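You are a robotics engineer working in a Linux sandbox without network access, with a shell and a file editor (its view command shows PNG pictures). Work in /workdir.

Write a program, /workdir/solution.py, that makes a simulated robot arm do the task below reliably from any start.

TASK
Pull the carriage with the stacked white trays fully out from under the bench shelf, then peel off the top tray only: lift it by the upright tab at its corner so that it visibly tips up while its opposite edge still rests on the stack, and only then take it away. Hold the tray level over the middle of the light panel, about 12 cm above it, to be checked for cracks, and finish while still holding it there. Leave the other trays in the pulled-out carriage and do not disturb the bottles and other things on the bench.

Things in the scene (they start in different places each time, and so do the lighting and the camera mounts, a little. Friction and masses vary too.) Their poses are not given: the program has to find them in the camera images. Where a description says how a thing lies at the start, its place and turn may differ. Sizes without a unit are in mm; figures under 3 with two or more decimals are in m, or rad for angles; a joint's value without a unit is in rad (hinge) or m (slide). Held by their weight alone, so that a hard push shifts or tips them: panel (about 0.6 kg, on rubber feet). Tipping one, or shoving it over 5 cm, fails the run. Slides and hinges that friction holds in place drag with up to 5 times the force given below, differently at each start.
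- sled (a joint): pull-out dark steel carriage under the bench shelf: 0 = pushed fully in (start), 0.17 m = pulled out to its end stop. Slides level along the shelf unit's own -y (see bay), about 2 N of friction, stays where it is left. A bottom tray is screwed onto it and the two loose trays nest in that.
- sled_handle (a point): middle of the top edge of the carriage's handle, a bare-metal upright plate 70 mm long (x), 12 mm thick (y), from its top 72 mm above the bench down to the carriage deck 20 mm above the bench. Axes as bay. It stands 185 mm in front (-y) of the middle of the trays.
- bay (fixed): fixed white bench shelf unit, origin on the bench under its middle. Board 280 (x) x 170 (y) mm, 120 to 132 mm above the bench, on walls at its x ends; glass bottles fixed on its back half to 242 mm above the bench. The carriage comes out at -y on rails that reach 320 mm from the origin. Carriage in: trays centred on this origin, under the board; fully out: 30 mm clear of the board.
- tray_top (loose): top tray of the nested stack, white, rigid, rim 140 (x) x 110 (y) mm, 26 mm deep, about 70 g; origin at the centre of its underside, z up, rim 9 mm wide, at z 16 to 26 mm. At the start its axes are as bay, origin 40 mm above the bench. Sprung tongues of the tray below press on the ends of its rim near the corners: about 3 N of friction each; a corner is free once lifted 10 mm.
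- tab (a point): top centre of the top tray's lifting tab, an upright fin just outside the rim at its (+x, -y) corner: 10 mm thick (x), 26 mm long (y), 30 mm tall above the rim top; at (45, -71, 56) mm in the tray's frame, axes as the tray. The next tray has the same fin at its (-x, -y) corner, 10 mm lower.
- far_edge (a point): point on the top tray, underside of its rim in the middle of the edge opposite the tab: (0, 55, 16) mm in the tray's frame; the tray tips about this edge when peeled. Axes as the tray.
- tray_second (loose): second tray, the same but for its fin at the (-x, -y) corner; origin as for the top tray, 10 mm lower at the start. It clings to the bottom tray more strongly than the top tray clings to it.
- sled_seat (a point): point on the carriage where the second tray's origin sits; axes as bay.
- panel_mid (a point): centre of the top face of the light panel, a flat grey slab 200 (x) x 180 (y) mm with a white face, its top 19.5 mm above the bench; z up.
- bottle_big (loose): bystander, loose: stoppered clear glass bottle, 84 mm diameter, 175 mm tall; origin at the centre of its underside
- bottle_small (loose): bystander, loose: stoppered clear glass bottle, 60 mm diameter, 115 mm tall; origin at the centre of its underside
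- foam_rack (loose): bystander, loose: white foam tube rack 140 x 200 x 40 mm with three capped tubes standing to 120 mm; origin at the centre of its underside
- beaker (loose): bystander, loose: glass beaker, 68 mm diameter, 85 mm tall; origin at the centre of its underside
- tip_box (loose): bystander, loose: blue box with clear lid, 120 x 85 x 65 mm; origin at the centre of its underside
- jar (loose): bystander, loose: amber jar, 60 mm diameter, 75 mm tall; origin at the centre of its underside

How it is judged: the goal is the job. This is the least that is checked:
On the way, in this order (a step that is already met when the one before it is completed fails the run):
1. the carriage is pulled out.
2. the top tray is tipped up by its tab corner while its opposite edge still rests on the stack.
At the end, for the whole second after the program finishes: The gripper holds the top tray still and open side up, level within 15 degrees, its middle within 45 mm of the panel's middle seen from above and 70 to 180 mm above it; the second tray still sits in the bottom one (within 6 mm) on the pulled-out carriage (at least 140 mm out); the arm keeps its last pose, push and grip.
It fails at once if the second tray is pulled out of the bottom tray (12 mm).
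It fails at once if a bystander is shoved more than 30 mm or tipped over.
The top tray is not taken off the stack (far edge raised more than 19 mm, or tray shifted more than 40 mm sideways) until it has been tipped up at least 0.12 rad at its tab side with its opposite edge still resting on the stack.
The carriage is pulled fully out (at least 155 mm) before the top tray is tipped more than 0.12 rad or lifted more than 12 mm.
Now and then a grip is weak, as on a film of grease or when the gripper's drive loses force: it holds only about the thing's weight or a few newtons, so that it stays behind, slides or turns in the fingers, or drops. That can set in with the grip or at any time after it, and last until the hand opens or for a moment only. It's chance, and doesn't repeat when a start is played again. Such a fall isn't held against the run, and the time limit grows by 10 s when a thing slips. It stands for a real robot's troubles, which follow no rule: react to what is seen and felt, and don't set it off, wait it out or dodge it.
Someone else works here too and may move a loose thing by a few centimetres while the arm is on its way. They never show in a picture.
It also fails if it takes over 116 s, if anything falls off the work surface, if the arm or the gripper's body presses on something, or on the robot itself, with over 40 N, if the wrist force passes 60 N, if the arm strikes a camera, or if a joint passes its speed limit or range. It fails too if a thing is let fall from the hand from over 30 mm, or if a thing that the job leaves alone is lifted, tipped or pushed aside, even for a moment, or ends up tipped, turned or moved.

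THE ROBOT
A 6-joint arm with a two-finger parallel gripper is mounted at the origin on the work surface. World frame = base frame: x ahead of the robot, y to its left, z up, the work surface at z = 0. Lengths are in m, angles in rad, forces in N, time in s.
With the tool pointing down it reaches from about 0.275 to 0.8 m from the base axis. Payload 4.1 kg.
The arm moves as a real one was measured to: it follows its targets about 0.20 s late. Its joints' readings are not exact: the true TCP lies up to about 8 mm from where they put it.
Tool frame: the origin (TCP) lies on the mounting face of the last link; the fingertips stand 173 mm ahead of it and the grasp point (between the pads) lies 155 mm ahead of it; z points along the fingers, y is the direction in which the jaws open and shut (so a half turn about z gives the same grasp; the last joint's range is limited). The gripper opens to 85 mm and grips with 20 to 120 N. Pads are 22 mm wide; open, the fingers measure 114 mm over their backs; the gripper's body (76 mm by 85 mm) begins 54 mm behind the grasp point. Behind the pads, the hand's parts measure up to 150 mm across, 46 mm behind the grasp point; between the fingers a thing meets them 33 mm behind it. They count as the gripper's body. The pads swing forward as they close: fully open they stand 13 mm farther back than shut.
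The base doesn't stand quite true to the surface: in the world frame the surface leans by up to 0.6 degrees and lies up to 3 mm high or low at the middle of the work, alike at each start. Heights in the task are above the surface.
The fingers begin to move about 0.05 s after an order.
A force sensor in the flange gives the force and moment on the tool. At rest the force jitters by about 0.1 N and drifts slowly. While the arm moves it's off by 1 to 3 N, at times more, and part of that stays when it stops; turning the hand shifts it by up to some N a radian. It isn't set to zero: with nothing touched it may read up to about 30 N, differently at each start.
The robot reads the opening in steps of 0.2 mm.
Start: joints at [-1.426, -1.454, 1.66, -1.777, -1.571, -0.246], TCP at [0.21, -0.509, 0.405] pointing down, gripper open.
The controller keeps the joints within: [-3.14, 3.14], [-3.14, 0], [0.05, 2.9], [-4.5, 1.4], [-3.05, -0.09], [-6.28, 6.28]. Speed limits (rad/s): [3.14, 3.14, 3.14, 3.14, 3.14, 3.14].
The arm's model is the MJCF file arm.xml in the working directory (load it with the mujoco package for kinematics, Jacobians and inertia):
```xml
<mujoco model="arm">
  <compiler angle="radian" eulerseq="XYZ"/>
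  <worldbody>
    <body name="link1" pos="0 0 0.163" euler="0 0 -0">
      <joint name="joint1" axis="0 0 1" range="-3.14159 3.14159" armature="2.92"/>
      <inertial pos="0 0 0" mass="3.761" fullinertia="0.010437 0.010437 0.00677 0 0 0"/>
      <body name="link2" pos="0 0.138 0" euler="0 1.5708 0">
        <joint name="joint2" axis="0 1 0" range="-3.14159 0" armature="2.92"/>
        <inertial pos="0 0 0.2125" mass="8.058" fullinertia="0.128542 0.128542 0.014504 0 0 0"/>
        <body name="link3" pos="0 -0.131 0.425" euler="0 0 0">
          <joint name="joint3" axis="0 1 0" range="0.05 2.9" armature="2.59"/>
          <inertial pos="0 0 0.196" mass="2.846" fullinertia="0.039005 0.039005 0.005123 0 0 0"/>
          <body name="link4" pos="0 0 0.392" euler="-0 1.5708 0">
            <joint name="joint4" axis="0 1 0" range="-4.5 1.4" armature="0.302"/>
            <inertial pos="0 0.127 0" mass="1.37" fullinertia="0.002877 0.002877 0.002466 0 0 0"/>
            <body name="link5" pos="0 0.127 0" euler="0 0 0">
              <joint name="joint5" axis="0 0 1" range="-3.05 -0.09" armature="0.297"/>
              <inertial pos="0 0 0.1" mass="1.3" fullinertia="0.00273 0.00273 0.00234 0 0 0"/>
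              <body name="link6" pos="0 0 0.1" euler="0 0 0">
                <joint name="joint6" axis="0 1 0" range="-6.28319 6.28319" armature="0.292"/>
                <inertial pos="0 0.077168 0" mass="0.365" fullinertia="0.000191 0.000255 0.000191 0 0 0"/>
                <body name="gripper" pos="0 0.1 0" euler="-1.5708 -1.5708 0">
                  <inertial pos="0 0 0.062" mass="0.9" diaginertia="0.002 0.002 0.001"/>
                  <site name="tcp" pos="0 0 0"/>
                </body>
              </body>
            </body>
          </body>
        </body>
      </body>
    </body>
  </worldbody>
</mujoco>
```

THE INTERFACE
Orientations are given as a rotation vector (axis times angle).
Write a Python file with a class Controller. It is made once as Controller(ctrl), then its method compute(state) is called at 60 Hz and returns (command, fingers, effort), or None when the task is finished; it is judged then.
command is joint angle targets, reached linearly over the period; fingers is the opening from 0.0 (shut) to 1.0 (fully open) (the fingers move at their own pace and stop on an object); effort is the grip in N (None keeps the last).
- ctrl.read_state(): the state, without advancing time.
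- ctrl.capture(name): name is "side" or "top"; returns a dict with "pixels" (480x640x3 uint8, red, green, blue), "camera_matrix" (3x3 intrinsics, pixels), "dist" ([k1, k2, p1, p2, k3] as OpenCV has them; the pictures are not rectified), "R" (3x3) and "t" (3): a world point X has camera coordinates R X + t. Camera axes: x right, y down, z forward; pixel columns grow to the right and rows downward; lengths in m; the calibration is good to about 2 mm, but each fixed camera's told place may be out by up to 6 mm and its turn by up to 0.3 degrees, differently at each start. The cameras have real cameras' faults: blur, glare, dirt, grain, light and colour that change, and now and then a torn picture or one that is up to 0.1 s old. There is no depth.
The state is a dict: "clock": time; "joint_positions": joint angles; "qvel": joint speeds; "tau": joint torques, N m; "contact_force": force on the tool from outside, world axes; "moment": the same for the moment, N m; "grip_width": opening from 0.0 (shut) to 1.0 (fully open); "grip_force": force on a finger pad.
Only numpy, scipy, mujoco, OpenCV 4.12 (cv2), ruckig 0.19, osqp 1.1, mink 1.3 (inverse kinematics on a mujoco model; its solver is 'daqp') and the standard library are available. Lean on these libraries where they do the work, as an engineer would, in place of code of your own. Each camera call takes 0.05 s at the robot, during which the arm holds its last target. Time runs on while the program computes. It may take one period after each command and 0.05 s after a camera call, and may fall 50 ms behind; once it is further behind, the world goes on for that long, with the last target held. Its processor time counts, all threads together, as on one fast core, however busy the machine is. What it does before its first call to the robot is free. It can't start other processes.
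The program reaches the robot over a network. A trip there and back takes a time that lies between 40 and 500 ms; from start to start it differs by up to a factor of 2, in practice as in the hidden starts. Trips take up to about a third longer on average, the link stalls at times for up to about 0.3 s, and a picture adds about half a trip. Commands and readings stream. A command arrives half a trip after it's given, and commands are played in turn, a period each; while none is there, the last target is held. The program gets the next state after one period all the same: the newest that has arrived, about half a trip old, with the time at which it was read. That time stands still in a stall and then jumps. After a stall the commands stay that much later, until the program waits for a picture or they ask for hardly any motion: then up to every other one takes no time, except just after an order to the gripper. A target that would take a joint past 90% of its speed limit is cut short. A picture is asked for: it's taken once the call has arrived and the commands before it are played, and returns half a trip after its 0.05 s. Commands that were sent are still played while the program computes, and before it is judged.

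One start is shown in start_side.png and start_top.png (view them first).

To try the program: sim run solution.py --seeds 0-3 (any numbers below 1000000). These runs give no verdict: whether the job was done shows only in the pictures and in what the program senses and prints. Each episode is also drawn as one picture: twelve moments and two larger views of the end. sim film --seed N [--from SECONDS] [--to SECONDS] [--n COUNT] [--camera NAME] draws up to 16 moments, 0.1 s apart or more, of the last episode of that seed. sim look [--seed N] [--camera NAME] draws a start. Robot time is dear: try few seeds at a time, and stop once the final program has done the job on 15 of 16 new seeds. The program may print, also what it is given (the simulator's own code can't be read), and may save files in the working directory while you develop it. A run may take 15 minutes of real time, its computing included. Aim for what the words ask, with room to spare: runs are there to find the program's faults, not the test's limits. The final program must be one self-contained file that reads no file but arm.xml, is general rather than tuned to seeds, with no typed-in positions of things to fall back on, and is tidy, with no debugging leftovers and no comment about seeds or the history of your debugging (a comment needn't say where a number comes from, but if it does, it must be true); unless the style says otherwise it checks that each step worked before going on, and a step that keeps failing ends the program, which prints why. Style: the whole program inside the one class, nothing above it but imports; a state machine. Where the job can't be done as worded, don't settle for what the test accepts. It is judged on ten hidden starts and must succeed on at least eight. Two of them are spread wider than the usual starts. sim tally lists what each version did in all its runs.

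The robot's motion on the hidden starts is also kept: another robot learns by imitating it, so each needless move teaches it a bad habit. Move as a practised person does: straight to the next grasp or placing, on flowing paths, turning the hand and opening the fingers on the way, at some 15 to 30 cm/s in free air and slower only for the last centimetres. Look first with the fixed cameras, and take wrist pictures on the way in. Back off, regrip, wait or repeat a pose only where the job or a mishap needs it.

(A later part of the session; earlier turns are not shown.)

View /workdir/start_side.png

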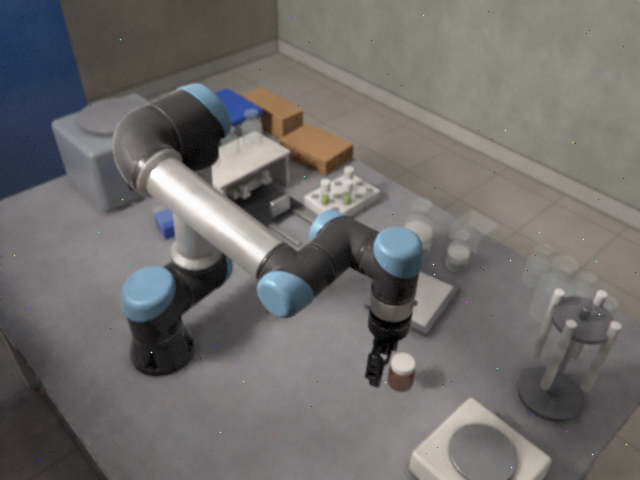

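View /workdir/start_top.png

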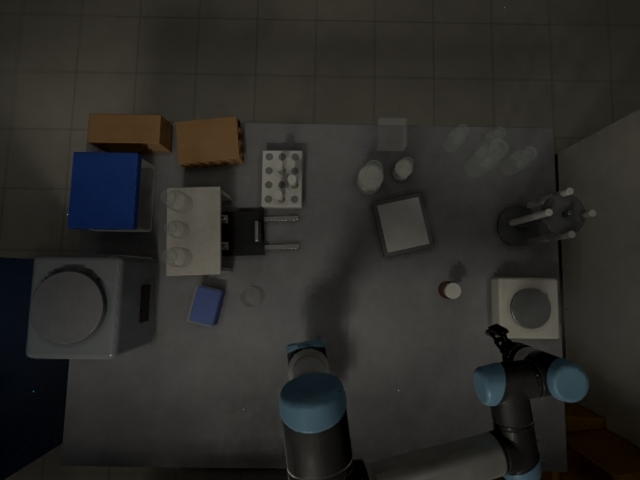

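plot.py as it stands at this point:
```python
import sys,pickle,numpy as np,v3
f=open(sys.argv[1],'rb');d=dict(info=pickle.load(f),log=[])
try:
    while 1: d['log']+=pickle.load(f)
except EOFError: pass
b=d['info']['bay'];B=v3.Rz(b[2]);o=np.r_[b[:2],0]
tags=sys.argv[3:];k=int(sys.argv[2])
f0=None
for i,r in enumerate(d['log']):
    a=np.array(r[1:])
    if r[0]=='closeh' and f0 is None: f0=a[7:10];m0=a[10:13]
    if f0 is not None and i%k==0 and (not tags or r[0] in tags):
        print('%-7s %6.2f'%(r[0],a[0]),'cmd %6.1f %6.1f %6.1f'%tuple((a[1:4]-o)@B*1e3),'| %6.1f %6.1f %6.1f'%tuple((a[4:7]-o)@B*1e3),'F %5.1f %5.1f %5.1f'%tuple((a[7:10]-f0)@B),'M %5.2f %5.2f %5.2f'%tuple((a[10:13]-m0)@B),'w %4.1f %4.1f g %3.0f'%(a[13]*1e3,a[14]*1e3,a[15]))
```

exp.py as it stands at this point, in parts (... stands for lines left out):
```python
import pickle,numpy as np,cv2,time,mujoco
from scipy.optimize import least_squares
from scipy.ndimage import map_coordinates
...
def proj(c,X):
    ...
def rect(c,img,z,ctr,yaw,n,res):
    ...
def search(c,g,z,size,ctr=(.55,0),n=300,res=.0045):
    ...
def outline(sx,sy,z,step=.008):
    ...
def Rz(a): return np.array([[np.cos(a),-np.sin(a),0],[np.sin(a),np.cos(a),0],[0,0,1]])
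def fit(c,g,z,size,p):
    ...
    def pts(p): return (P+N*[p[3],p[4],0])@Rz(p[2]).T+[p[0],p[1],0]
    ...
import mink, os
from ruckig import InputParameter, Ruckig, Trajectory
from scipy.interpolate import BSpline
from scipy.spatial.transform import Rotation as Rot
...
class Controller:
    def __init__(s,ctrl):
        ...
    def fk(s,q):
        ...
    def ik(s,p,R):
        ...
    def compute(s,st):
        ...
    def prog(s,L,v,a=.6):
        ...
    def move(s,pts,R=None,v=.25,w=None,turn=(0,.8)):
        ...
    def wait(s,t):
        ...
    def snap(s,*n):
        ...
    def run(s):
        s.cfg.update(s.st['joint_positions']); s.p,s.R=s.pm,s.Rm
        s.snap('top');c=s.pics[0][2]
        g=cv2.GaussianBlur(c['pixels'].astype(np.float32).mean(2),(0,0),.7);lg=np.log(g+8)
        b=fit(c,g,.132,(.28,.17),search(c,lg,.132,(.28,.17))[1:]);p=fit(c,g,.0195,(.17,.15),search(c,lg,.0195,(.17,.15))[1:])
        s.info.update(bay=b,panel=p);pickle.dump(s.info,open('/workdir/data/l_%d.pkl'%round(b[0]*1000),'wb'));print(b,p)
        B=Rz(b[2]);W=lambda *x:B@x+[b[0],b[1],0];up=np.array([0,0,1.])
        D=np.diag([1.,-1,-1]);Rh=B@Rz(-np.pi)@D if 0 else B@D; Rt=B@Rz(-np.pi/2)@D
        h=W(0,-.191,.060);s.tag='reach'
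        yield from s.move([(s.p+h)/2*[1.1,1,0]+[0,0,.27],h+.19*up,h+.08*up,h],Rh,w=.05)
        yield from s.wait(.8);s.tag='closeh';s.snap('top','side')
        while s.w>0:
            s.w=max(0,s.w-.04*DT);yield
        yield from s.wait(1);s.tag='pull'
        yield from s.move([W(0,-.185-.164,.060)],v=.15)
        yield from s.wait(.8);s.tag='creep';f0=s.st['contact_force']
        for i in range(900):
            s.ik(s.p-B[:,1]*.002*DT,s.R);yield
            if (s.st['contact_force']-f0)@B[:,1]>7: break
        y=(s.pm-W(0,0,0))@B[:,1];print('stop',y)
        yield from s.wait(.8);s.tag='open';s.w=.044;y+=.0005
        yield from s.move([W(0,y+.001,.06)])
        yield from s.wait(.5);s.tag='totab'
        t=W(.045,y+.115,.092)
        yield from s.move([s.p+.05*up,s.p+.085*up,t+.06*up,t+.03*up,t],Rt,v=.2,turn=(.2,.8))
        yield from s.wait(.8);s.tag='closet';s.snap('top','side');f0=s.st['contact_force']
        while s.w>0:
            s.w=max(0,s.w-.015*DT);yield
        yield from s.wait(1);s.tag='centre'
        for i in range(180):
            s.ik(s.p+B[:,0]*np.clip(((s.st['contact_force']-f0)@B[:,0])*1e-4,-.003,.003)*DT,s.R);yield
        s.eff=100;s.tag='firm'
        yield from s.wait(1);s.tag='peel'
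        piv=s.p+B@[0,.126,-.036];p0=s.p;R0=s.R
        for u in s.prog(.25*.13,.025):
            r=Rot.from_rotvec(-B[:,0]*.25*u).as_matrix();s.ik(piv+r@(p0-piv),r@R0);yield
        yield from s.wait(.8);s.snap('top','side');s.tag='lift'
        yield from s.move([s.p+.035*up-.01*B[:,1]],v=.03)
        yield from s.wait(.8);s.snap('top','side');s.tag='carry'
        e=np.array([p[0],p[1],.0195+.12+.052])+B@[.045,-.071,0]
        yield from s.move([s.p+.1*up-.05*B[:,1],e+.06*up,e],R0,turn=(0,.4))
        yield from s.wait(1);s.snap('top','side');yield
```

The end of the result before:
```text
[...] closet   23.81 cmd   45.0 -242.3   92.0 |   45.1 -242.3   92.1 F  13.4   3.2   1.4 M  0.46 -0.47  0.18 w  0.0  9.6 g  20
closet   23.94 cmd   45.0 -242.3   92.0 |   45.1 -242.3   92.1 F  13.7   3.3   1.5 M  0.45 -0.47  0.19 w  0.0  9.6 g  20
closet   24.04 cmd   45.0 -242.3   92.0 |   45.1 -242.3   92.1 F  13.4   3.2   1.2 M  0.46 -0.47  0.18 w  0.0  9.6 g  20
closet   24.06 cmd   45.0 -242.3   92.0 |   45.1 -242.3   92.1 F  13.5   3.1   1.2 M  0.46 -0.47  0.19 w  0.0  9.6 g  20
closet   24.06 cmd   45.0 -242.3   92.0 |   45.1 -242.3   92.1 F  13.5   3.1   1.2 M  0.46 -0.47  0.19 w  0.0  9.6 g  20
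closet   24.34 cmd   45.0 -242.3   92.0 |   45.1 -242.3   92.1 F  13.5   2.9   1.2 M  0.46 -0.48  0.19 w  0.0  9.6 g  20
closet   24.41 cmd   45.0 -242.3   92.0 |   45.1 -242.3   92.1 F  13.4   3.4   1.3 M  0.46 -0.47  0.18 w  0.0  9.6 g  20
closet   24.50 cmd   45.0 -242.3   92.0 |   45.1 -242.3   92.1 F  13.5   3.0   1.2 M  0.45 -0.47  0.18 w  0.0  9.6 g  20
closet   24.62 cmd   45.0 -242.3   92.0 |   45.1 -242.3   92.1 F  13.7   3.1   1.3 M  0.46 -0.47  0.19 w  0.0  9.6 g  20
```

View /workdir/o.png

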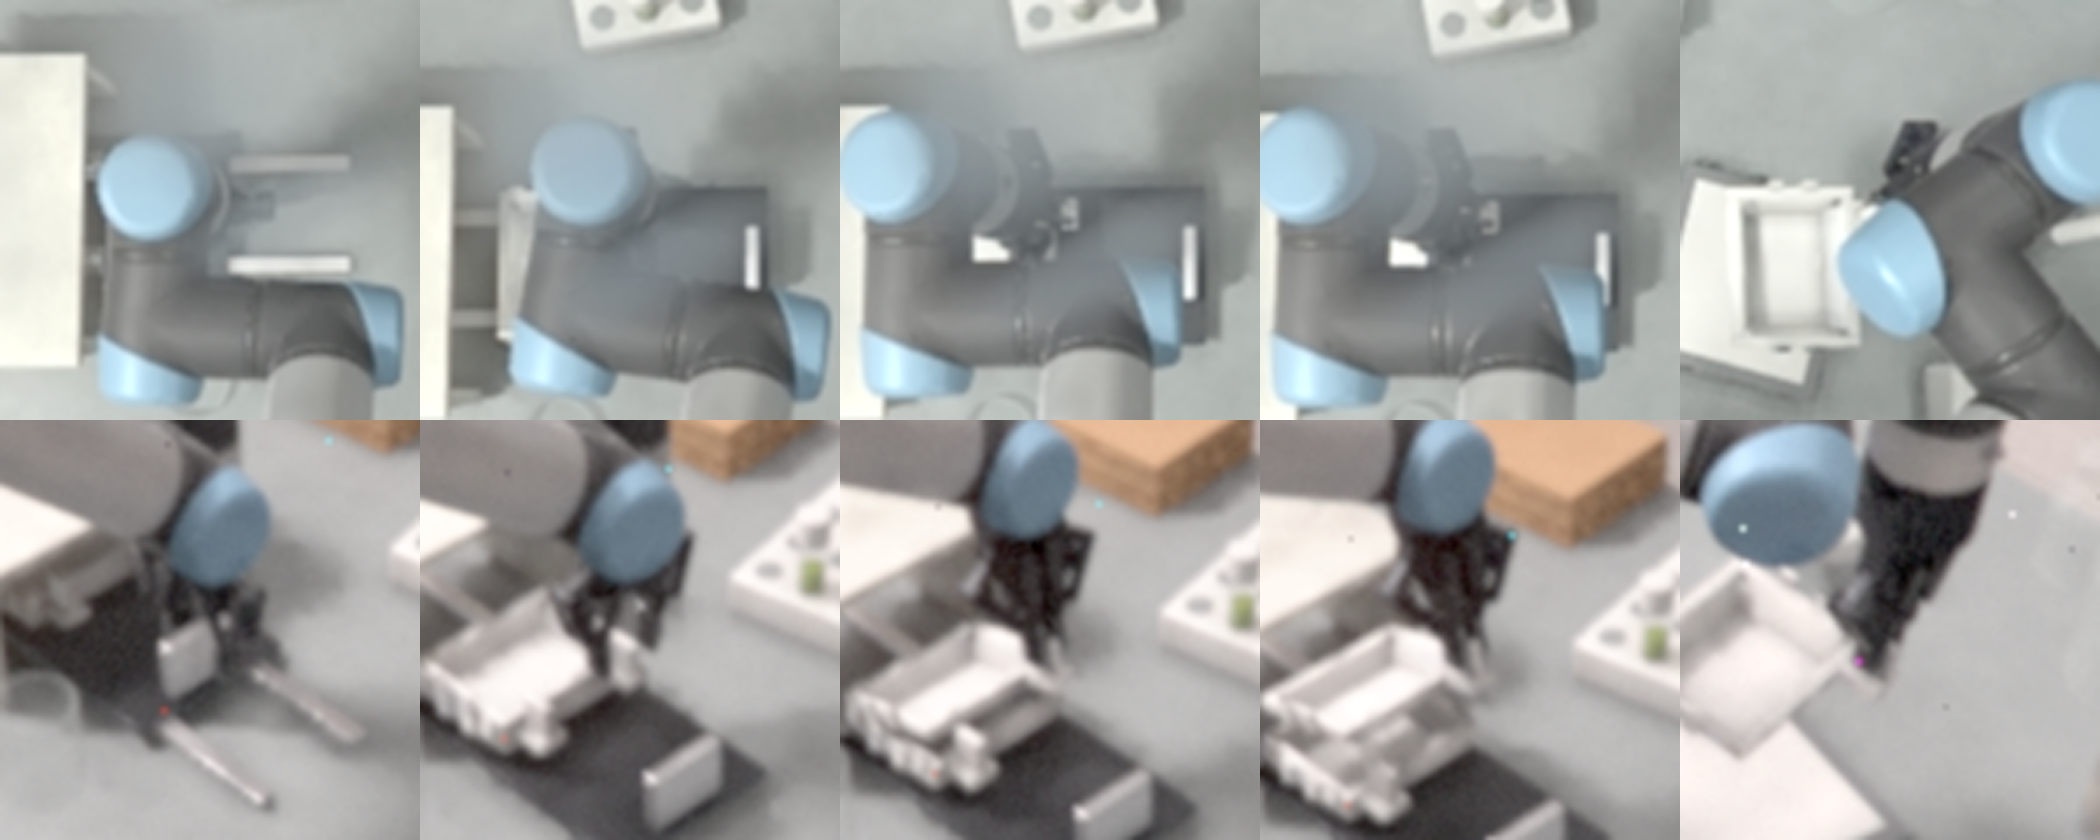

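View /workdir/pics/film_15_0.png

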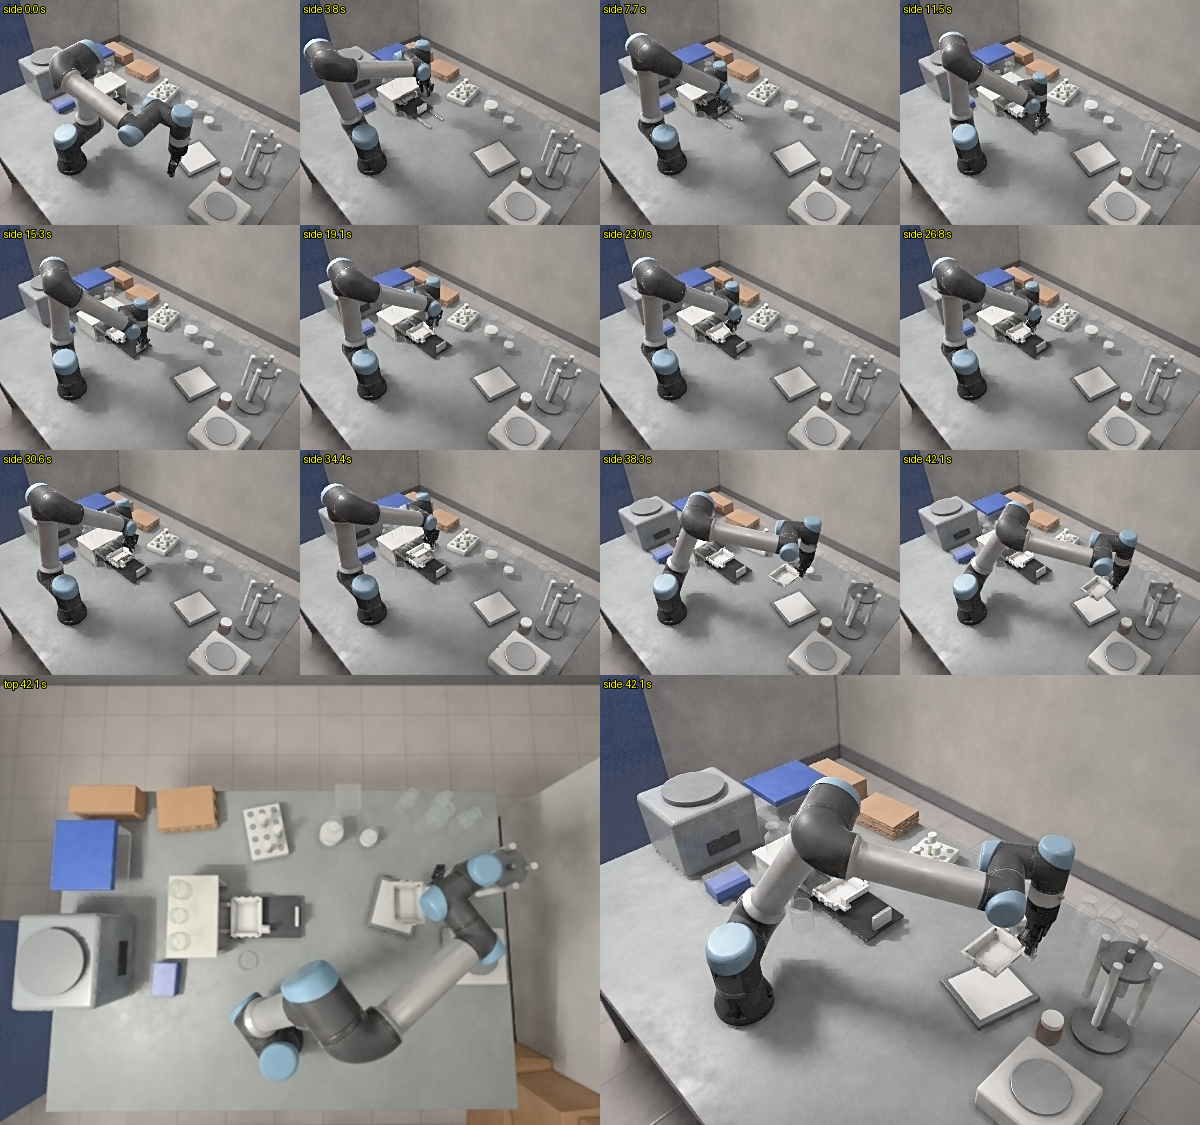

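```bash
cd /workdir; python plot.py data/l_449.pkl 1 closeh | sed -n 58,80p; python - <<'E'
s=open('exp.py').read()
i=s.index("        h=W(0,-.191");
s=s[:i]+'''        h=W(0,-.197,.060);s.tag='reach'
        yield from s.move([(s.p+h)/2*[1.1,1,0]+[0,0,.27],h+.19*up,h+.08*up,h],Rh,w=.068)
        yield from s.wait(.9);s.tag='closeh';f0=s.st['contact_force'];wc=None;last=0
        while s.st['grip_width']*.085>.0145:
            s.w=max(.0135,s.w-.045*DT);yield
            f=(s.st['contact_force']-f0)@B[:,1]
            if wc is None and abs(f)>1.2: wc=s.st['grip_width']*.085;print('contact',last,wc,f,'pred',-.197+(wc-.012)/2-.17)
            last=s.st['grip_width']*.085
        s.tag='pull'
        yield from s.move([W(0,-.197+(wc-.012)/2-.17+.002,.060)],v=.15)
        yield from s.wait(.8);s.tag='creep';f0=s.st['contact_force']
        for i in range(900):
            if (s.pm-s.p)@B[:,1]<.0015: s.ik(s.p-B[:,1]*.003*DT,s.R)
            yield
            if (s.st['contact_force']-f0)@B[:,1]>6: break
        y=(s.pm-W(0,0,0))@B[:,1];print('stop',y)
        s.tag='open';s.w=.044
        yield from s.move([W(0,y+.001,.06)])
        yield from s.wait(.3);s.tag='totab'
        t=W(.045,y+.115,.092)
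        yield from s.move([s.p+.05*up,s.p+.085*up,t+.06*up,t+.03*up,t],Rt,v=.2,turn=(.2,.8),w=.06)
        off=0
        for dx in (.008,-.008):
            s.tag='shift'
            yield from s.move([t+B[:,0]*dx]);yield from s.wait(.9)
            s.tag='closet';f0=s.st['contact_force'];wc=None
            while s.w>0:
                s.w=max(0,s.w-.03*DT);yield
                f=(s.st['contact_force']-f0)@B[:,0]
                if wc is None and abs(f)>1.2: wc=s.st['grip_width']*.085;off=dx+np.sign(f)*(wc-.01)/2;print('tab',dx,wc,f,off)
            yield from s.wait(.8);s.snap('top','side');s.w=.06
            yield from s.wait(.5)
        s.tag='z'
        yield from s.move([s.p+.04*up]);s.w=0
        yield from s.move([W(0,y+.001,.102)],v=.1);yield from s.wait(.9);f0=s.st['contact_force']
        for i in range(900):
            if (s.pm-s.p)[2]<.0015: s.ik(s.p-up*.004*DT,s.R)
            yield
            if (s.st['contact_force']-f0)[2]>4: break
        print('z err',s.pm[2]-.090)
'''
open('exp.py','w').write(s)
E
sim run exp.py --seeds 1-3;  python plot.py data/l_417.pkl 6 closeh pull creep open closet
```

```text
closeh    6.96 cmd    0.0 -191.0   60.0 |   -0.0 -191.0   60.0 F  -0.0  -0.0  -0.1 M -0.00 -0.00  0.00 w 11.3 27.9 g   0
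closeh    6.97 cmd    0.0 -191.0   60.0 |    0.0 -191.0   60.0 F  -0.2  -0.1  -0.0 M -0.00 -0.01  0.01 w 10.7 27.6 g   0
closeh    6.97 cmd    0.0 -191.0   60.0 |    0.0 -191.0   60.0 F  -0.2  -0.1  -0.0 M -0.00 -0.01  0.01 w 10.0 27.6 g   0
closeh    6.97 cmd    0.0 -191.0   60.0 |    0.0 -191.0   60.0 F  -0.2  -0.1  -0.0 M -0.00 -0.01  0.01 w  9.3 27.6 g   0
closeh    6.97 cmd    0.0 -191.0   60.0 |   -0.0 -191.0   60.0 F   0.0   0.0  -0.0 M  0.01  0.00  0.00 w  8.7 27.3 g   0
closeh    6.99 cmd    0.0 -191.0   60.0 |   -0.0 -191.0   60.0 F   0.2   0.0   0.0 M  0.00 -0.01  0.00 w  8.0 26.6 g   0
closeh    7.01 cmd    0.0 -191.0   60.0 |   -0.0 -191.0   60.0 F   0.0  -0.2   0.1 M  0.00 -0.00  0.00 w  7.3 26.0 g   0
closeh    7.03 cmd    0.0 -191.0   60.0 |   -0.0 -191.0   60.0 F   0.1  -0.0  -0.1 M  0.00 -0.00  0.00 w  6.7 25.1 g   0
closeh    7.04 cmd    0.0 -191.0   60.0 |    0.0 -191.0   60.0 F   0.0   0.1   0.1 M  0.00  0.00  0.00 w  6.0 24.5 g   0
closeh    7.06 cmd    0.0 -191.0   60.0 |    0.0 -191.0   60.0 F   0.1  -0.0  -0.1 M  0.01 -0.00  0.00 w  5.3 23.8 g   0
closeh    7.11 cmd    0.0 -191.0   60.0 |    0.0 -190.9   60.0 F  -0.9   6.5   2.1 M  1.36  0.17  0.01 w  4.7 21.9 g   2
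closeh    7.12 cmd    0.0 -191.0   60.0 |    0.0 -190.8   60.0 F  -1.1   6.1   3.0 M  1.34  0.22  0.02 w  4.0 21.3 g   2
closeh    7.14 cmd    0.0 -191.0   60.0 |    0.0 -190.7   60.0 F  -1.1   6.2   3.2 M  1.34  0.24  0.02 w  3.3 20.6 g   2
closeh    7.16 cmd    0.0 -191.0   60.0 |    0.0 -190.7   60.1 F  -0.9   6.3   3.3 M  1.34  0.22  0.02 w  2.7 20.0 g   2
closeh    7.19 cmd    0.0 -191.0   60.0 |    0.0 -190.7   60.1 F  -0.6   6.2   3.1 M  1.33  0.18  0.01 w  2.0 18.7 g   2
closeh    7.21 cmd    0.0 -191.0   60.0 |    0.0 -190.7   60.1 F  -0.8   6.2   2.9 M  1.33  0.17  0.02 w  1.3 17.8 g   2
closeh    7.22 cmd    0.0 -191.0   60.0 |    0.1 -190.7   60.1 F  -0.6   6.2   2.9 M  1.32  0.15  0.01 w  0.7 17.2 g   2
closeh    7.24 cmd    0.0 -191.0   60.0 |    0.1 -190.7   60.1 F  -0.2   6.3   2.5 M  1.32  0.12  0.01 w  0.0 16.5 g   2
closeh    7.26 cmd    0.0 -191.0   60.0 |    0.1 -190.7   60.1 F  -0.4   6.2   2.6 M  1.31  0.12  0.00 w  0.0 15.9 g   2
closeh    7.28 cmd    0.0 -191.0   60.0 |    0.1 -190.7   60.1 F  -0.1   6.2   2.4 M  1.31  0.09  0.00 w  0.0 15.3 g   2
closeh    7.29 cmd    0.0 -191.0   60.0 |    0.1 -190.7   60.1 F  -0.3   6.2   2.4 M  1.31  0.09  0.01 w  0.0 14.6 g   2
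closeh    7.31 cmd    0.0 -191.0   60.0 |    0.1 -190.7   60.1 F   0.1   6.0   2.4 M  1.30  0.07  0.01 w  0.0 14.0 g   2
closeh    7.33 cmd    0.0 -191.0   60.0 |    0.1 -190.7   60.2 F   0.2   6.0   2.4 M  1.30  0.06  0.00 w  0.0 13.3 g   2
seed 1: ran (37.22 s, 0.12 s of it while the program computed)
  peaks (forces smoothed over 0.04 s; joint_speed as a share of its limit): {'wrist_N': 32.53, 'joint_speed': 0.89}
  printed:
    [ 0.4174  0.3787  0.5544 -0.0004 -0.0003] [ 0.515  -0.236   0.1743 -0.0003 -0.0002]
    contact 0.017683782201405155 0.016872599531615927 9.744677310623613 pred -0.36456370023419205
    stop -0.3665161321711825
    tab -0.008 0.04185702576112412 1.2123004816313325 0.00792851288056206
    z err 0.002907198848667719
seed 2: ran (34.18 s, 0.06 s of it while the program computed)
  peaks (forces smoothed over 0.04 s; joint_speed as a share of its limit): {'wrist_N': 23.21, 'joint_speed': 0.89}
  printed:
    [ 0.5603  0.3061  0.0367 -0.     -0.    ] [ 0.6027 -0.3336  0.0986  0.0005  0.0007]
    contact 0.037152166276346606 0.03634098360655738 6.9670638546457955 pred -0.3548295081967213
    stop -0.3570003769711179
    tab 0.008 0.02384877049180328 -1.3594632263694697 0.00107561475409836
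    tab -0.008 0.02887810304449649 1.3436065243002977 0.0014390515222482449
    z err 0.003130058114157841
seed 3: ran (37.42 s, 0.09 s of it while the program computed)
  peaks (forces smoothed over 0.04 s; joint_speed as a share of its limit): {'wrist_N': 38.77, 'joint_speed': 0.89}; upsets: ['panel was moved 25 mm at 9.2 s']
  printed:
    [ 0.5319  0.3005 -0.2764 -0.001  -0.0004] [ 0.5461 -0.322   0.0537  0.0003  0.0004]
    contact 0.04769754098360656 0.046886358313817336 9.703735240444809 pred -0.34955682084309136
    stop -0.3521521646672576
    tab 0.008 0.01573694379391101 -1.2209635647310548 0.0051315281030444955
    tab -0.008 0.03390743559718969 1.2683466522595555 0.0039537177985948455
    z err 0.002621442565484605
seed 1 drawn, picture: /workdir/pics/film_18_1.png
seed 2 drawn, picture: /workdir/pics/film_18_2.png
seed 3 drawn, picture: /workdir/pics/film_18_3.png
3 run
closeh    5.75 cmd   -0.0 -197.0   60.0 |    0.0 -197.0   60.0 F   0.1   0.1   0.0 M  0.00  0.00  0.00 w 65.0 68.0 g   0
closeh    5.86 cmd   -0.0 -197.0   60.0 |   -0.0 -197.0   60.0 F  -0.0  -0.0  -0.0 M -0.00  0.00  0.00 w 60.5 68.0 g   0
closeh    5.96 cmd   -0.0 -197.0   60.0 |    0.0 -197.0   60.0 F  -0.0   0.0   0.2 M  0.00  0.01 -0.00 w 56.0 68.0 g   0
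closeh    6.06 cmd   -0.0 -197.0   60.0 |    0.0 -197.0   60.0 F  -0.2  -0.0  -0.1 M -0.00  0.00  0.00 w 51.5 68.0 g   0
closeh    6.13 cmd   -0.0 -197.0   60.0 |   -0.0 -197.0   60.0 F   0.1   0.1   0.1 M  0.00  0.00  0.00 w 47.0 68.0 g   0
closeh    6.26 cmd   -0.0 -197.0   60.0 |    0.0 -197.0   60.0 F  -0.2   0.2  -0.1 M -0.01  0.01  0.01 w 42.5 62.6 g   0
closeh    6.33 cmd   -0.0 -197.0   60.0 |    0.0 -197.0   60.0 F  -0.1   0.4   0.0 M  0.01  0.00  0.00 w 38.0 59.4 g   0
closeh    6.43 cmd   -0.0 -197.0   60.0 |    0.0 -197.0   60.0 F   0.1   0.3   0.2 M  0.00  0.01  0.00 w 33.5 54.8 g   0
closeh    6.53 cmd   -0.0 -197.0   60.0 |   -0.0 -197.0   60.0 F  -0.1  -0.1   0.0 M  0.00 -0.00  0.01 w 29.0 50.6 g   0
closeh    6.63 cmd   -0.0 -197.0   60.0 |    0.0 -197.0   60.0 F  -0.0   0.2   0.0 M  0.00  0.00  0.01 w 24.5 45.9 g   0
closeh    6.75 cmd   -0.0 -197.0   60.0 |   -0.0 -197.0   60.0 F  -0.0   0.2   0.1 M -0.00  0.01  0.01 w 20.0 40.6 g   0
closeh    6.86 cmd   -0.0 -197.0   60.0 |   -0.0 -197.0   60.0 F   0.0   0.3   0.1 M  0.00  0.00  0.00 w 15.5 35.7 g   0
closeh    6.93 cmd   -0.0 -197.0   60.0 |   -0.0 -197.0   60.0 F  -0.1   0.3  -0.0 M  0.00 -0.00  0.01 w 13.5 32.3 g   0
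closeh    7.03 cmd   -0.0 -197.0   60.0 |   -0.0 -197.0   60.0 F   0.1   0.0   0.0 M  0.00 -0.00  0.00 w 13.5 28.6 g   0
closeh    7.14 cmd   -0.0 -197.0   60.0 |   -0.0 -197.0   60.0 F  -0.0  -0.0   0.1 M  0.00  0.00  0.00 w 13.5 23.7 g   0
closeh    7.25 cmd   -0.0 -197.0   60.0 |   -0.0 -197.0   60.0 F  -0.2   0.2   0.1 M  0.00 -0.00  0.01 w 13.5 20.3 g   0
closeh    7.33 cmd   -0.0 -197.0   60.0 |    0.0 -196.9   60.0 F  -0.9   9.7   3.2 M  2.21  0.21 -0.02 w 13.5 16.9 g   4
pull      7.43 cmd   -0.0 -197.1   60.0 |    0.0 -196.4   60.0 F  -1.5   6.9   4.0 M  1.76  0.41 -0.01 w 13.5 13.6 g   4
pull      7.53 cmd    0.0 -198.7   60.0 |    0.0 -196.3   60.1 F  -1.6   6.7   3.3 M  1.67  0.39 -0.01 w 13.5 13.6 g   3
pull      7.64 cmd   -0.0 -204.8   60.0 |    0.0 -196.3   60.0 F  -1.7   6.6   3.6 M  1.68  0.39 -0.01 w 13.5 13.6 g   3
pull      7.72 cmd    0.0 -216.2   60.0 |    0.0 -196.3   60.0 F  -1.6   6.6   3.5 M  1.67  0.39 -0.01 w 13.5 13.6 g   3
pull      7.85 cmd   -0.0 -230.7   60.0 |    0.0 -196.3   60.0 F  -1.6   6.7   3.7 M  1.67  0.39 -0.01 w 13.5 13.6 g   3
pull      7.93 cmd   -0.0 -245.8   60.0 |   -0.0 -196.3   60.0 F  -1.5   6.7   3.7 M  1.68  0.39 -0.01 w 13.5 13.6 g   3
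pull      8.03 cmd   -0.0 -260.7   60.0 |   -0.0 -196.5   60.0 F  -1.9   7.5   4.0 M  1.87  0.44 -0.01 w 13.5 13.6 g   4
pull      8.16 cmd   -0.0 -275.8   60.0 |   -0.0 -198.7   60.0 F  -1.3   8.4   4.0 M  2.01  0.54 -0.01 w 13.5 13.6 g   4
pull      8.25 cmd   -0.0 -290.8   60.0 |   -0.0 -203.7   60.0 F  -3.7   9.9   4.6 M  2.11  0.87  0.02 w 13.5 13.6 g   4
pull      8.32 cmd   -0.0 -305.8   60.0 |   -0.0 -210.6   60.0 F  -4.4   9.4   5.8 M  2.12  1.18  0.01 w 13.5 13.6 g   4
pull      8.45 cmd    0.0 -320.8   60.0 |    0.0 -226.0   60.0 F  -4.1   8.6   5.1 M  2.08  1.27  0.02 w 13.5 13.6 g   4
pull      8.53 cmd   -0.0 -335.7   60.0 |    0.1 -237.7   60.0 F  -5.3   9.2   5.3 M  2.06  1.28  0.03 w 13.5 13.6 g   4
pull      8.60 cmd   -0.0 -349.2   60.0 |    0.1 -247.4   60.0 F  -4.6   9.9   5.0 M  2.05  1.27  0.03 w 13.5 13.6 g   4
pull      8.73 cmd    0.0 -358.3   60.0 |    0.1 -267.2   60.0 F  -4.3   8.0   4.9 M  2.04  1.27  0.02 w 13.5 13.6 g   4
pull      8.83 cmd   -0.0 -362.0   60.0 |    0.1 -282.2   60.0 F  -5.0   8.0   5.6 M  2.04  1.27  0.03 w 13.5 13.6 g   4
pull      8.93 cmd    0.0 -362.6   60.0 |    0.1 -297.1   60.0 F  -5.2   9.0   4.2 M  2.03  1.27  0.03 w 13.5 13.6 g   4
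pull      9.03 cmd    0.0 -362.6   60.0 |    0.1 -310.9   60.0 F  -5.3   7.7   4.9 M  2.03  1.26  0.01 w 13.5 13.6 g   4
pull      9.12 cmd    0.0 -362.6   60.0 |    0.1 -325.8   60.0 F  -5.1   8.6   6.1 M  1.98  1.23  0.02 w 13.5 13.6 g   4
pull      9.25 cmd    0.0 -362.6   60.0 |    0.1 -342.6   60.0 F  -3.4   7.4   5.5 M  1.81  1.06  0.02 w 13.5 13.6 g   4
pull      9.33 cmd    0.0 -362.6   60.0 |    0.1 -350.7   60.1 F  -3.5   7.4   5.7 M  1.78  0.94  0.03 w 13.5 13.6 g   4
pull      9.46 cmd    0.0 -362.6   60.0 |    0.1 -358.0   60.1 F  -2.8   7.0   5.0 M  1.73  0.83  0.02 w 13.5 13.6 g   4
pull      9.54 cmd    0.0 -362.6   60.0 |    0.0 -360.2   60.1 F  -2.6   7.5   5.5 M  1.77  0.79  0.02 w 13.5 13.6 g   4
pull      9.64 cmd    0.0 -362.6   60.0 |    0.1 -361.3   60.1 F  -2.4   7.5   5.6 M  1.80  0.72  0.01 w 13.5 13.6 g   4
pull      9.74 cmd    0.0 -362.6   60.0 |    0.1 -361.7   60.1 F  -2.2   7.6   6.1 M  1.81  0.73  0.01 w 13.5 13.6 g   4
creep     9.84 cmd   -0.0 -362.8   60.0 |    0.1 -361.9   60.1 F  -2.5   7.8   5.8 M  1.80  0.72  0.01 w 13.5 13.6 g   4
creep     9.93 cmd   -0.0 -363.1   60.0 |    0.1 -361.9   60.1 F  -2.7   7.9   5.7 M  1.82  0.74  0.02 w 13.5 13.6 g   4
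creep    10.03 cmd   -0.0 -363.4   60.0 |    0.1 -361.9   60.1 F  -2.7   7.8   5.6 M  1.81  0.72  0.02 w 13.5 13.6 g   4
creep    10.12 cmd   -0.0 -363.5   60.0 |    0.1 -361.9   60.1 F  -2.6   7.9   5.8 M  1.81  0.74  0.02 w 13.5 13.6 g   4
creep    10.20 cmd   -0.0 -363.5   60.0 |    0.1 -361.9   60.1 F  -2.6   7.6   5.7 M  1.81  0.73  0.02 w 13.5 13.6 g   4
creep    10.36 cmd   -0.0 -363.6   60.0 |    0.1 -362.1   60.1 F  -2.6   7.8   5.7 M  1.82  0.73  0.01 w 13.5 13.6 g   4
creep    10.46 cmd   -0.0 -363.8   60.0 |    0.1 -362.3   60.1 F  -2.5   7.9   5.8 M  1.81  0.74  0.02 w 13.5 13.6 g   4
creep    10.55 cmd   -0.0 -364.0   60.0 |    0.1 -362.5   60.1 F  -2.4   7.7   5.7 M  1.81  0.74  0.02 w 13.5 13.6 g   4
creep    10.63 cmd   -0.0 -364.2   60.0 |    0.1 -362.7   60.2 F  -2.4   7.8   5.6 M  1.81  0.75  0.01 w 13.5 13.6 g   4
creep    10.66 cmd   -0.0 -364.3   60.0 |    0.0 -362.7   60.1 F  -2.4   7.9   5.8 M  1.82  0.74  0.02 w 13.5 13.6 g   4
creep    10.76 cmd   -0.0 -364.3   60.0 |    0.0 -362.8   60.1 F  -2.6   7.8   5.5 M  1.81  0.74  0.02 w 13.5 13.6 g   4
creep    10.93 cmd   -0.0 -364.6   60.0 |    0.1 -363.0   60.1 F  -2.4   7.6   5.6 M  1.82  0.76  0.02 w 13.5 13.6 g   4
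creep    11.05 cmd   -0.0 -364.8   60.0 |    0.1 -363.3   60.1 F  -2.2   7.8   5.6 M  1.81  0.75  0.02 w 13.5 13.6 g   4
creep    11.13 cmd   -0.0 -364.9   60.0 |    0.1 -363.4   60.1 F  -2.3   7.7   5.7 M  1.81  0.77  0.01 w 13.5 13.6 g   4
creep    11.22 cmd   -0.0 -365.0   60.0 |    0.1 -363.5   60.1 F  -2.5   7.5   5.5 M  1.81  0.77  0.01 w 13.5 13.6 g   4
creep    11.33 cmd   -0.0 -365.1   60.0 |    0.1 -363.6   60.1 F  -2.4   7.6   5.5 M  1.81  0.76  0.01 w 13.5 13.6 g   4
creep    11.46 cmd   -0.0 -365.3   60.0 |    0.0 -363.7   60.1 F  -2.4   7.5   5.6 M  1.82  0.77  0.01 w 13.5 13.6 g   4
creep    11.51 cmd   -0.0 -365.4   60.0 |    0.1 -363.9   60.1 F  -2.4   7.2   5.5 M  1.82  0.77  0.02 w 13.5 13.6 g   4
creep    11.61 cmd   -0.0 -365.6   60.0 |    0.1 -364.1   60.1 F  -2.5   7.5   5.5 M  1.81  0.77  0.01 w 13.5 13.6 g   4
creep    11.74 cmd   -0.0 -365.8   60.0 |    0.1 -364.3   60.1 F  -2.3   7.2   5.4 M  1.81  0.77  0.01 w 13.5 13.6 g   4
creep    11.82 cmd   -0.0 -365.9   60.0 |    0.0 -364.4   60.1 F  -2.6   7.2   5.3 M  1.82  0.78  0.01 w 13.5 13.6 g   4
creep    11.93 cmd   -0.0 -366.0   60.0 |    0.1 -364.5   60.1 F  -2.6   7.2   5.4 M  1.82  0.79  0.01 w 13.5 13.6 g   4
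creep    12.03 cmd   -0.0 -366.2   60.0 |    0.1 -364.7   60.1 F  -2.5   6.9   5.5 M  1.82  0.79  0.01 w 13.5 13.6 g   4
creep    12.14 cmd   -0.0 -366.3   60.0 |    0.0 -364.8   60.1 F  -2.8   7.3   5.4 M  1.82  0.79  0.01 w 13.5 13.6 g   4
creep    12.24 cmd   -0.0 -366.5   60.0 |    0.1 -365.0   60.2 F  -2.7   7.2   5.7 M  1.81  0.79  0.02 w 13.5 13.6 g   4
creep    12.35 cmd   -0.0 -366.7   60.0 |    0.0 -365.2   60.2 F  -2.7   7.0   5.6 M  1.81  0.79  0.01 w 13.5 13.6 g   4
creep    12.44 cmd   -0.0 -366.8   60.0 |    0.1 -365.3   60.1 F  -2.8   7.0   5.8 M  1.81  0.79  0.01 w 13.5 13.6 g   4
creep    12.53 cmd   -0.0 -366.9   60.0 |    0.1 -365.4   60.1 F  -2.9   7.3   5.8 M  1.82  0.80  0.01 w 13.5 13.6 g   4
creep    12.64 cmd   -0.0 -367.1   60.0 |    0.0 -365.5   60.1 F  -2.9   7.5   6.0 M  1.81  0.79  0.02 w 13.5 13.6 g   4
creep    12.75 cmd   -0.0 -367.2   60.0 |    0.1 -365.7   60.1 F  -3.1   7.6   6.0 M  1.82  0.81  0.01 w 13.5 13.6 g   4
creep    12.85 cmd   -0.0 -367.4   60.0 |    0.1 -365.8   60.2 F  -2.7   7.6   6.1 M  1.82  0.80  0.01 w 13.5 13.6 g   4
creep    12.92 cmd   -0.0 -367.5   60.0 |    0.1 -365.9   60.1 F  -2.9   7.6   6.2 M  1.81  0.80  0.01 w 13.5 13.6 g   4
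creep    13.03 cmd   -0.0 -367.6   60.0 |    0.1 -366.1   60.1 F  -3.0   7.6   6.1 M  1.81  0.81  0.02 w 13.5 13.6 g   4
creep    13.16 cmd   -0.0 -367.9   60.0 |    0.1 -366.4   60.2 F  -3.2   7.4   6.0 M  1.81  0.81  0.02 w 13.5 13.6 g   4
creep    13.25 cmd   -0.0 -367.9   60.0 |    0.0 -366.4   60.1 F  -3.3   8.6   6.8 M  2.10  0.90  0.01 w 13.5 13.6 g   4
creep    13.35 cmd   -0.0 -368.0   60.0 |    0.1 -366.4   60.1 F  -3.5   9.9   7.5 M  2.41  0.99  0.01 w 13.5 13.6 g   5
creep    13.46 cmd   -0.0 -368.0   60.0 |    0.1 -366.4   60.1 F  -4.0  11.2   8.2 M  2.76  1.11  0.01 w 13.5 13.6 g   6
creep    13.56 cmd   -0.0 -368.0   60.0 |    0.1 -366.5   60.1 F  -4.5  12.5   9.0 M  3.07  1.21  0.01 w 13.5 13.6 g   6
open     13.66 cmd   -0.0 -368.1   60.0 |    0.1 -366.5   60.2 F  -5.0  14.0   9.7 M  3.43  1.33  0.01 w 44.0 13.6 g   7
open     13.74 cmd   -0.0 -367.3   60.0 |    0.1 -366.5   60.1 F  -5.2  14.6  10.1 M  3.62  1.40  0.01 w 44.0 13.6 g   7
open     13.84 cmd   -0.0 -365.8   60.0 |    0.1 -366.6   60.1 F  -5.5  15.3  10.0 M  3.76  1.45  0.00 w 44.0 13.6 g   8
open     13.93 cmd   -0.0 -365.5   60.0 |    0.1 -366.6   60.1 F  -5.4  15.7  10.2 M  3.82  1.48  0.01 w 44.0 13.6 g   8
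open     14.04 cmd   -0.0 -365.5   60.0 |    0.1 -366.6   60.1 F  -5.5  15.8  10.7 M  3.90  1.51  0.00 w 44.0 13.6 g   8
open     14.16 cmd   -0.0 -365.5   60.0 |    0.1 -367.2   60.2 F   0.3  -0.2   0.1 M -0.10  0.06  0.01 w 44.0 17.0 g   0
open     14.25 cmd   -0.0 -365.5   60.0 |    0.1 -367.8   60.1 F   0.7   0.2  -0.0 M -0.01  0.01  0.02 w 44.0 30.5 g   0
closet   17.36 cmd   53.0 -251.5   92.0 |   53.0 -251.5   92.0 F  -4.7  -7.7  -0.3 M  0.05 -0.11  0.10 w 58.0 60.0 g   0
closet   17.44 cmd   53.0 -251.5   92.0 |   53.0 -251.5   92.0 F  -4.7  -7.7  -0.4 M  0.04 -0.11  0.10 w 55.0 60.0 g   0
closet   17.52 cmd   53.0 -251.5   92.0 |   53.0 -251.5   92.0 F  -4.7  -7.8  -0.4 M  0.04 -0.11  0.11 w 52.0 60.0 g   0
closet   17.65 cmd   53.0 -251.5   92.0 |   53.0 -251.5   92.0 F  -4.8  -7.7  -0.5 M  0.05 -0.12  0.10 w 49.0 60.0 g   0
closet   17.72 cmd   53.0 -251.5   92.0 |   53.0 -251.5   92.0 F  -4.7  -7.6  -0.5 M  0.05 -0.11  0.10 w 46.0 60.0 g   0
closet   17.84 cmd   53.0 -251.5   92.0 |   53.0 -251.5   92.0 F  -4.7  -7.5  -0.5 M  0.04 -0.12  0.10 w 43.0 57.9 g   0
closet   17.96 cmd   53.0 -251.5   92.0 |   53.0 -251.5   92.0 F  -4.7  -7.5  -0.7 M  0.05 -0.12  0.09 w 40.0 54.3 g   0
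closet   18.06 cmd   53.0 -251.5   92.0 |   53.0 -251.5   92.0 F  -4.6  -7.7  -0.4 M  0.04 -0.12  0.10 w 37.0 51.4 g   0
closet   18.14 cmd   53.0 -251.5   92.0 |   53.0 -251.5   92.0 F  -4.8  -7.8  -0.5 M  0.05 -0.12  0.10 w 34.0 48.8 g   0
closet   18.25 cmd   53.0 -251.5   92.0 |   53.0 -251.5   92.0 F  -4.7  -7.8  -0.3 M  0.05 -0.11  0.10 w 31.0 45.8 g   0
closet   18.34 cmd   53.0 -251.5   92.0 |   53.0 -251.5   92.0 F  -4.6  -7.6  -0.4 M  0.05 -0.12  0.11 w 28.0 42.8 g   0
closet   18.45 cmd   53.0 -251.5   92.0 |   53.0 -251.5   92.0 F  -4.9  -7.4  -0.3 M  0.04 -0.12  0.11 w 25.0 39.7 g   0
closet   18.55 cmd   53.0 -251.5   92.0 |   53.0 -251.5   92.0 F  -4.7  -7.6  -0.4 M  0.04 -0.12  0.11 w 22.0 36.7 g   0
closet   18.66 cmd   53.0 -251.5   92.0 |   53.0 -251.5   92.0 F  -4.8  -7.6  -0.3 M  0.04 -0.11  0.10 w 19.0 33.4 g   0
closet   18.75 cmd   53.0 -251.5   92.0 |   53.0 -251.5   92.0 F  -4.8  -7.7  -0.3 M  0.04 -0.12  0.10 w 16.0 30.7 g   0
closet   18.81 cmd   53.0 -251.5   92.0 |   53.0 -251.5   92.0 F  -4.7  -7.7  -0.4 M  0.04 -0.12  0.09 w 13.0 28.9 g   0
closet   18.91 cmd   53.0 -251.5   92.0 |   53.0 -251.5   92.0 F  -4.7  -7.8  -0.5 M  0.04 -0.12  0.10 w 10.0 26.0 g   0
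closet   18.96 cmd   53.0 -251.5   92.0 |   53.0 -251.5   92.0 F  -4.7  -7.9  -0.4 M  0.04 -0.12  0.10 w  7.0 24.3 g   0
closet   19.10 cmd   53.0 -251.5   92.0 |   53.0 -251.5   92.0 F  -4.7  -7.6  -0.4 M  0.04 -0.11  0.11 w  4.0 20.3 g   0
closet   19.18 cmd   53.0 -251.5   92.0 |   53.0 -251.5   92.0 F  -4.8  -7.7  -0.3 M  0.05 -0.11  0.10 w  1.0 17.8 g   0
closet   19.26 cmd   53.0 -251.5   92.0 |   53.0 -251.5   92.0 F  -5.0  -7.9  -0.4 M  0.04 -0.12  0.10 w  0.0 15.4 g   0
closet   19.44 cmd   53.0 -251.5   92.0 |   53.0 -251.5   92.0 F  -5.4  -7.6   0.4 M  0.05 -0.08  0.11 w  0.0  9.9 g   6
closet   19.54 cmd   53.0 -251.5   92.0 |   53.1 -251.5   92.1 F  -5.3  -7.9   0.2 M  0.08 -0.30  0.12 w  0.0  9.6 g  19
closet   19.64 cmd   53.0 -251.5   92.0 |   53.1 -251.5   92.1 F  -5.3  -8.0   0.3 M  0.09 -0.30  0.12 w  0.0  9.6 g  19
closet   19.74 cmd   53.0 -251.5   92.0 |   53.1 -251.5   92.1 F  -5.3  -7.8   0.3 M  0.09 -0.30  0.11 w  0.0  9.6 g  19
closet   19.86 cmd   53.0 -251.5   92.0 |   53.1 -251.5   92.1 F  -5.1  -7.8   0.3 M  0.08 -0.29  0.11 w  0.0  9.6 g  19
closet   19.95 cmd   53.0 -251.5   92.0 |   53.1 -251.5   92.1 F  -5.2  -7.7   0.2 M  0.09 -0.30  0.12 w  0.0  9.6 g  19
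closet   20.06 cmd   53.0 -251.5   92.0 |   53.1 -251.5   92.1 F  -5.2  -7.6   0.3 M  0.09 -0.29  0.11 w  0.0  9.6 g  19
closet   21.51 cmd   53.0 -251.5   92.0 |   53.1 -251.5   92.1 F  -5.3  -7.9   0.2 M  0.08 -0.29  0.12 w 60.0  9.6 g  19
closet   21.57 cmd   53.0 -251.5   92.0 |   53.1 -251.5   92.1 F  -5.3  -7.7   0.2 M  0.08 -0.30  0.12 w 60.0  9.6 g  19
closet   21.71 cmd   53.0 -251.5   92.0 |   53.1 -251.5   92.1 F  -5.3  -7.8   0.2 M  0.08 -0.30  0.11 w 60.0  9.6 g  19
closet   21.77 cmd   53.0 -251.5   92.0 |   53.1 -251.5   92.1 F  -5.3  -7.9   0.1 M  0.08 -0.30  0.12 w 60.0  9.6 g  19
closet   21.87 cmd   53.0 -251.5   92.0 |   53.1 -251.5   92.1 F  -5.4  -7.9   0.3 M  0.08 -0.30  0.12 w 60.0  9.6 g  19
closet   23.50 cmd   37.0 -251.5   92.0 |   37.0 -251.5   92.0 F  -3.9  -7.3  -0.2 M  0.04 -0.11  0.12 w 57.0 60.0 g   0
closet   23.57 cmd   37.0 -251.5   92.0 |   37.0 -251.5   92.0 F  -3.6  -7.6  -0.2 M  0.05 -0.12  0.12 w 54.0 60.0 g   0
closet   23.71 cmd   37.0 -251.5   92.0 |   37.0 -251.5   92.0 F  -3.6  -7.6  -0.2 M  0.04 -0.12  0.11 w 51.0 60.0 g   0
closet   23.82 cmd   37.0 -251.5   92.0 |   37.0 -251.5   92.0 F  -3.5  -7.7  -0.2 M  0.04 -0.12  0.12 w 48.0 60.0 g   0
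closet   23.88 cmd   37.0 -251.5   92.0 |   37.0 -251.5   92.0 F  -3.6  -7.4  -0.1 M  0.04 -0.12  0.12 w 45.0 60.0 g   0
closet   23.96 cmd   37.0 -251.5   92.0 |   37.0 -251.5   92.0 F  -3.6  -7.6  -0.5 M  0.05 -0.13  0.12 w 42.0 57.9 g   0
closet   24.11 cmd   37.0 -251.5   92.0 |   37.0 -251.5   92.0 F  -3.6  -7.4  -0.4 M  0.04 -0.12  0.12 w 39.0 53.4 g   0
closet   24.23 cmd   37.0 -251.5   92.0 |   37.0 -251.5   92.0 F  -3.6  -7.4  -0.2 M  0.05 -0.12  0.12 w 36.0 50.0 g   0
closet   24.32 cmd   37.0 -251.5   92.0 |   37.0 -251.5   92.0 F  -3.9  -7.6  -0.4 M  0.04 -0.11  0.12 w 33.0 47.2 g   0
closet   24.42 cmd   37.0 -251.5   92.0 |   37.0 -251.5   92.0 F  -3.7  -7.4  -0.3 M  0.04 -0.12  0.12 w 30.0 44.3 g   0
closet   24.51 cmd   37.0 -251.5   92.0 |   37.0 -251.5   92.0 F  -2.9  -7.4  -0.0 M  0.03 -0.33  0.12 w 27.0 41.4 g   0
closet   24.61 cmd   37.0 -251.5   92.0 |   37.1 -251.6   92.1 F  -2.1  -7.6   0.9 M  0.05 -0.44  0.12 w 24.0 38.9 g   0
closet   24.62 cmd   37.0 -251.5   92.0 |   37.1 -251.6   92.1 F  -2.1  -7.3   0.7 M  0.06 -0.47  0.13 w 21.0 38.5 g   0
closet   24.73 cmd   37.0 -251.5   92.0 |   37.3 -251.6   92.3 F  -0.7  -7.5   2.1 M  0.01 -0.87  0.11 w 18.0 35.4 g   1
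closet   24.92 cmd   37.0 -251.5   92.0 |   37.7 -251.8   92.7 F   2.7  -9.6   2.7 M -0.48 -1.92  0.03 w 15.0 29.9 g   3
closet   25.02 cmd   37.0 -251.5   92.0 |   37.9 -251.9   92.8 F   4.9 -11.7   3.5 M -0.92 -2.43 -0.01 w 12.0 26.4 g   4
closet   25.12 cmd   37.0 -251.5   92.0 |   38.0 -252.1   93.0 F   5.4 -12.7   3.3 M -1.18 -2.59 -0.03 w  9.0 23.8 g   5
closet   25.22 cmd   37.0 -251.5   92.0 |   38.5 -252.3   93.3 F  13.0 -13.4   3.6 M -1.46 -4.50 -0.09 w  6.0 20.9 g   8
closet   25.32 cmd   37.0 -251.5   92.0 |   39.1 -252.5   93.8 F  17.9 -14.8   4.9 M -1.77 -5.81 -0.14 w  3.0 18.3 g  11
closet   25.38 cmd   37.0 -251.5   92.0 |   39.4 -252.6   94.1 F  20.4 -15.2   5.2 M -1.94 -6.63 -0.18 w  0.0 16.7 g  12
closet   25.48 cmd   37.0 -251.5   92.0 |   39.7 -252.6   94.3 F  24.8 -14.9   6.7 M -1.83 -7.75 -0.21 w  0.0 13.6 g  15
closet   25.62 cmd   37.0 -251.5   92.0 |   40.2 -252.6   94.8 F  25.9 -14.6   8.0 M -1.68 -8.10 -0.31 w  0.0 10.7 g  20
closet   25.72 cmd   37.0 -251.5   92.0 |   40.2 -252.7   94.8 F  25.9 -14.5   7.9 M -1.69 -8.11 -0.31 w  0.0 10.7 g  20
closet   25.77 cmd   37.0 -251.5   92.0 |   40.2 -252.6   94.8 F  25.9 -14.8   8.1 M -1.69 -8.12 -0.31 w  0.0 10.7 g  20
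closet   25.92 cmd   37.0 -251.5   92.0 |   40.2 -252.6   94.8 F  26.0 -14.8   7.9 M -1.69 -8.12 -0.30 w  0.0 10.7 g  20
closet   26.02 cmd   37.0 -251.5   92.0 |   40.2 -252.6   94.8 F  25.9 -14.6   7.8 M -1.69 -8.12 -0.30 w  0.0 10.7 g  20
closet   26.11 cmd   37.0 -251.5   92.0 |   40.2 -252.6   94.8 F  25.8 -14.8   8.0 M -1.69 -8.12 -0.31 w  0.0 10.7 g  20
closet   26.21 cmd   37.0 -251.5   92.0 |   40.2 -252.6   94.8 F  26.1 -14.8   7.9 M -1.69 -8.12 -0.31 w  0.0 10.7 g  20
closet   27.58 cmd   37.0 -251.5   92.0 |   40.2 -252.6   94.8 F  25.9 -14.7   8.0 M -1.69 -8.12 -0.31 w 60.0 10.7 g  20
closet   27.67 cmd   37.0 -251.5   92.0 |   40.2 -252.6   94.8 F  25.9 -14.8   8.0 M -1.68 -8.12 -0.31 w 60.0 10.7 g  20
closet   27.76 cmd   37.0 -251.5   92.0 |   40.2 -252.7   94.8 F  25.8 -14.8   8.0 M -1.69 -8.12 -0.30 w 60.0 10.7 g  20
closet   27.83 cmd   37.0 -251.5   92.0 |   40.2 -252.6   94.8 F  26.1 -14.8   7.9 M -1.69 -8.11 -0.31 w 60.0 10.7 g  20
closet   27.93 cmd   37.0 -251.5   92.0 |   40.2 -252.6   94.8 F  21.4 -14.5   7.9 M -1.61 -6.80 -0.16 w 60.0 11.4 g  13
```

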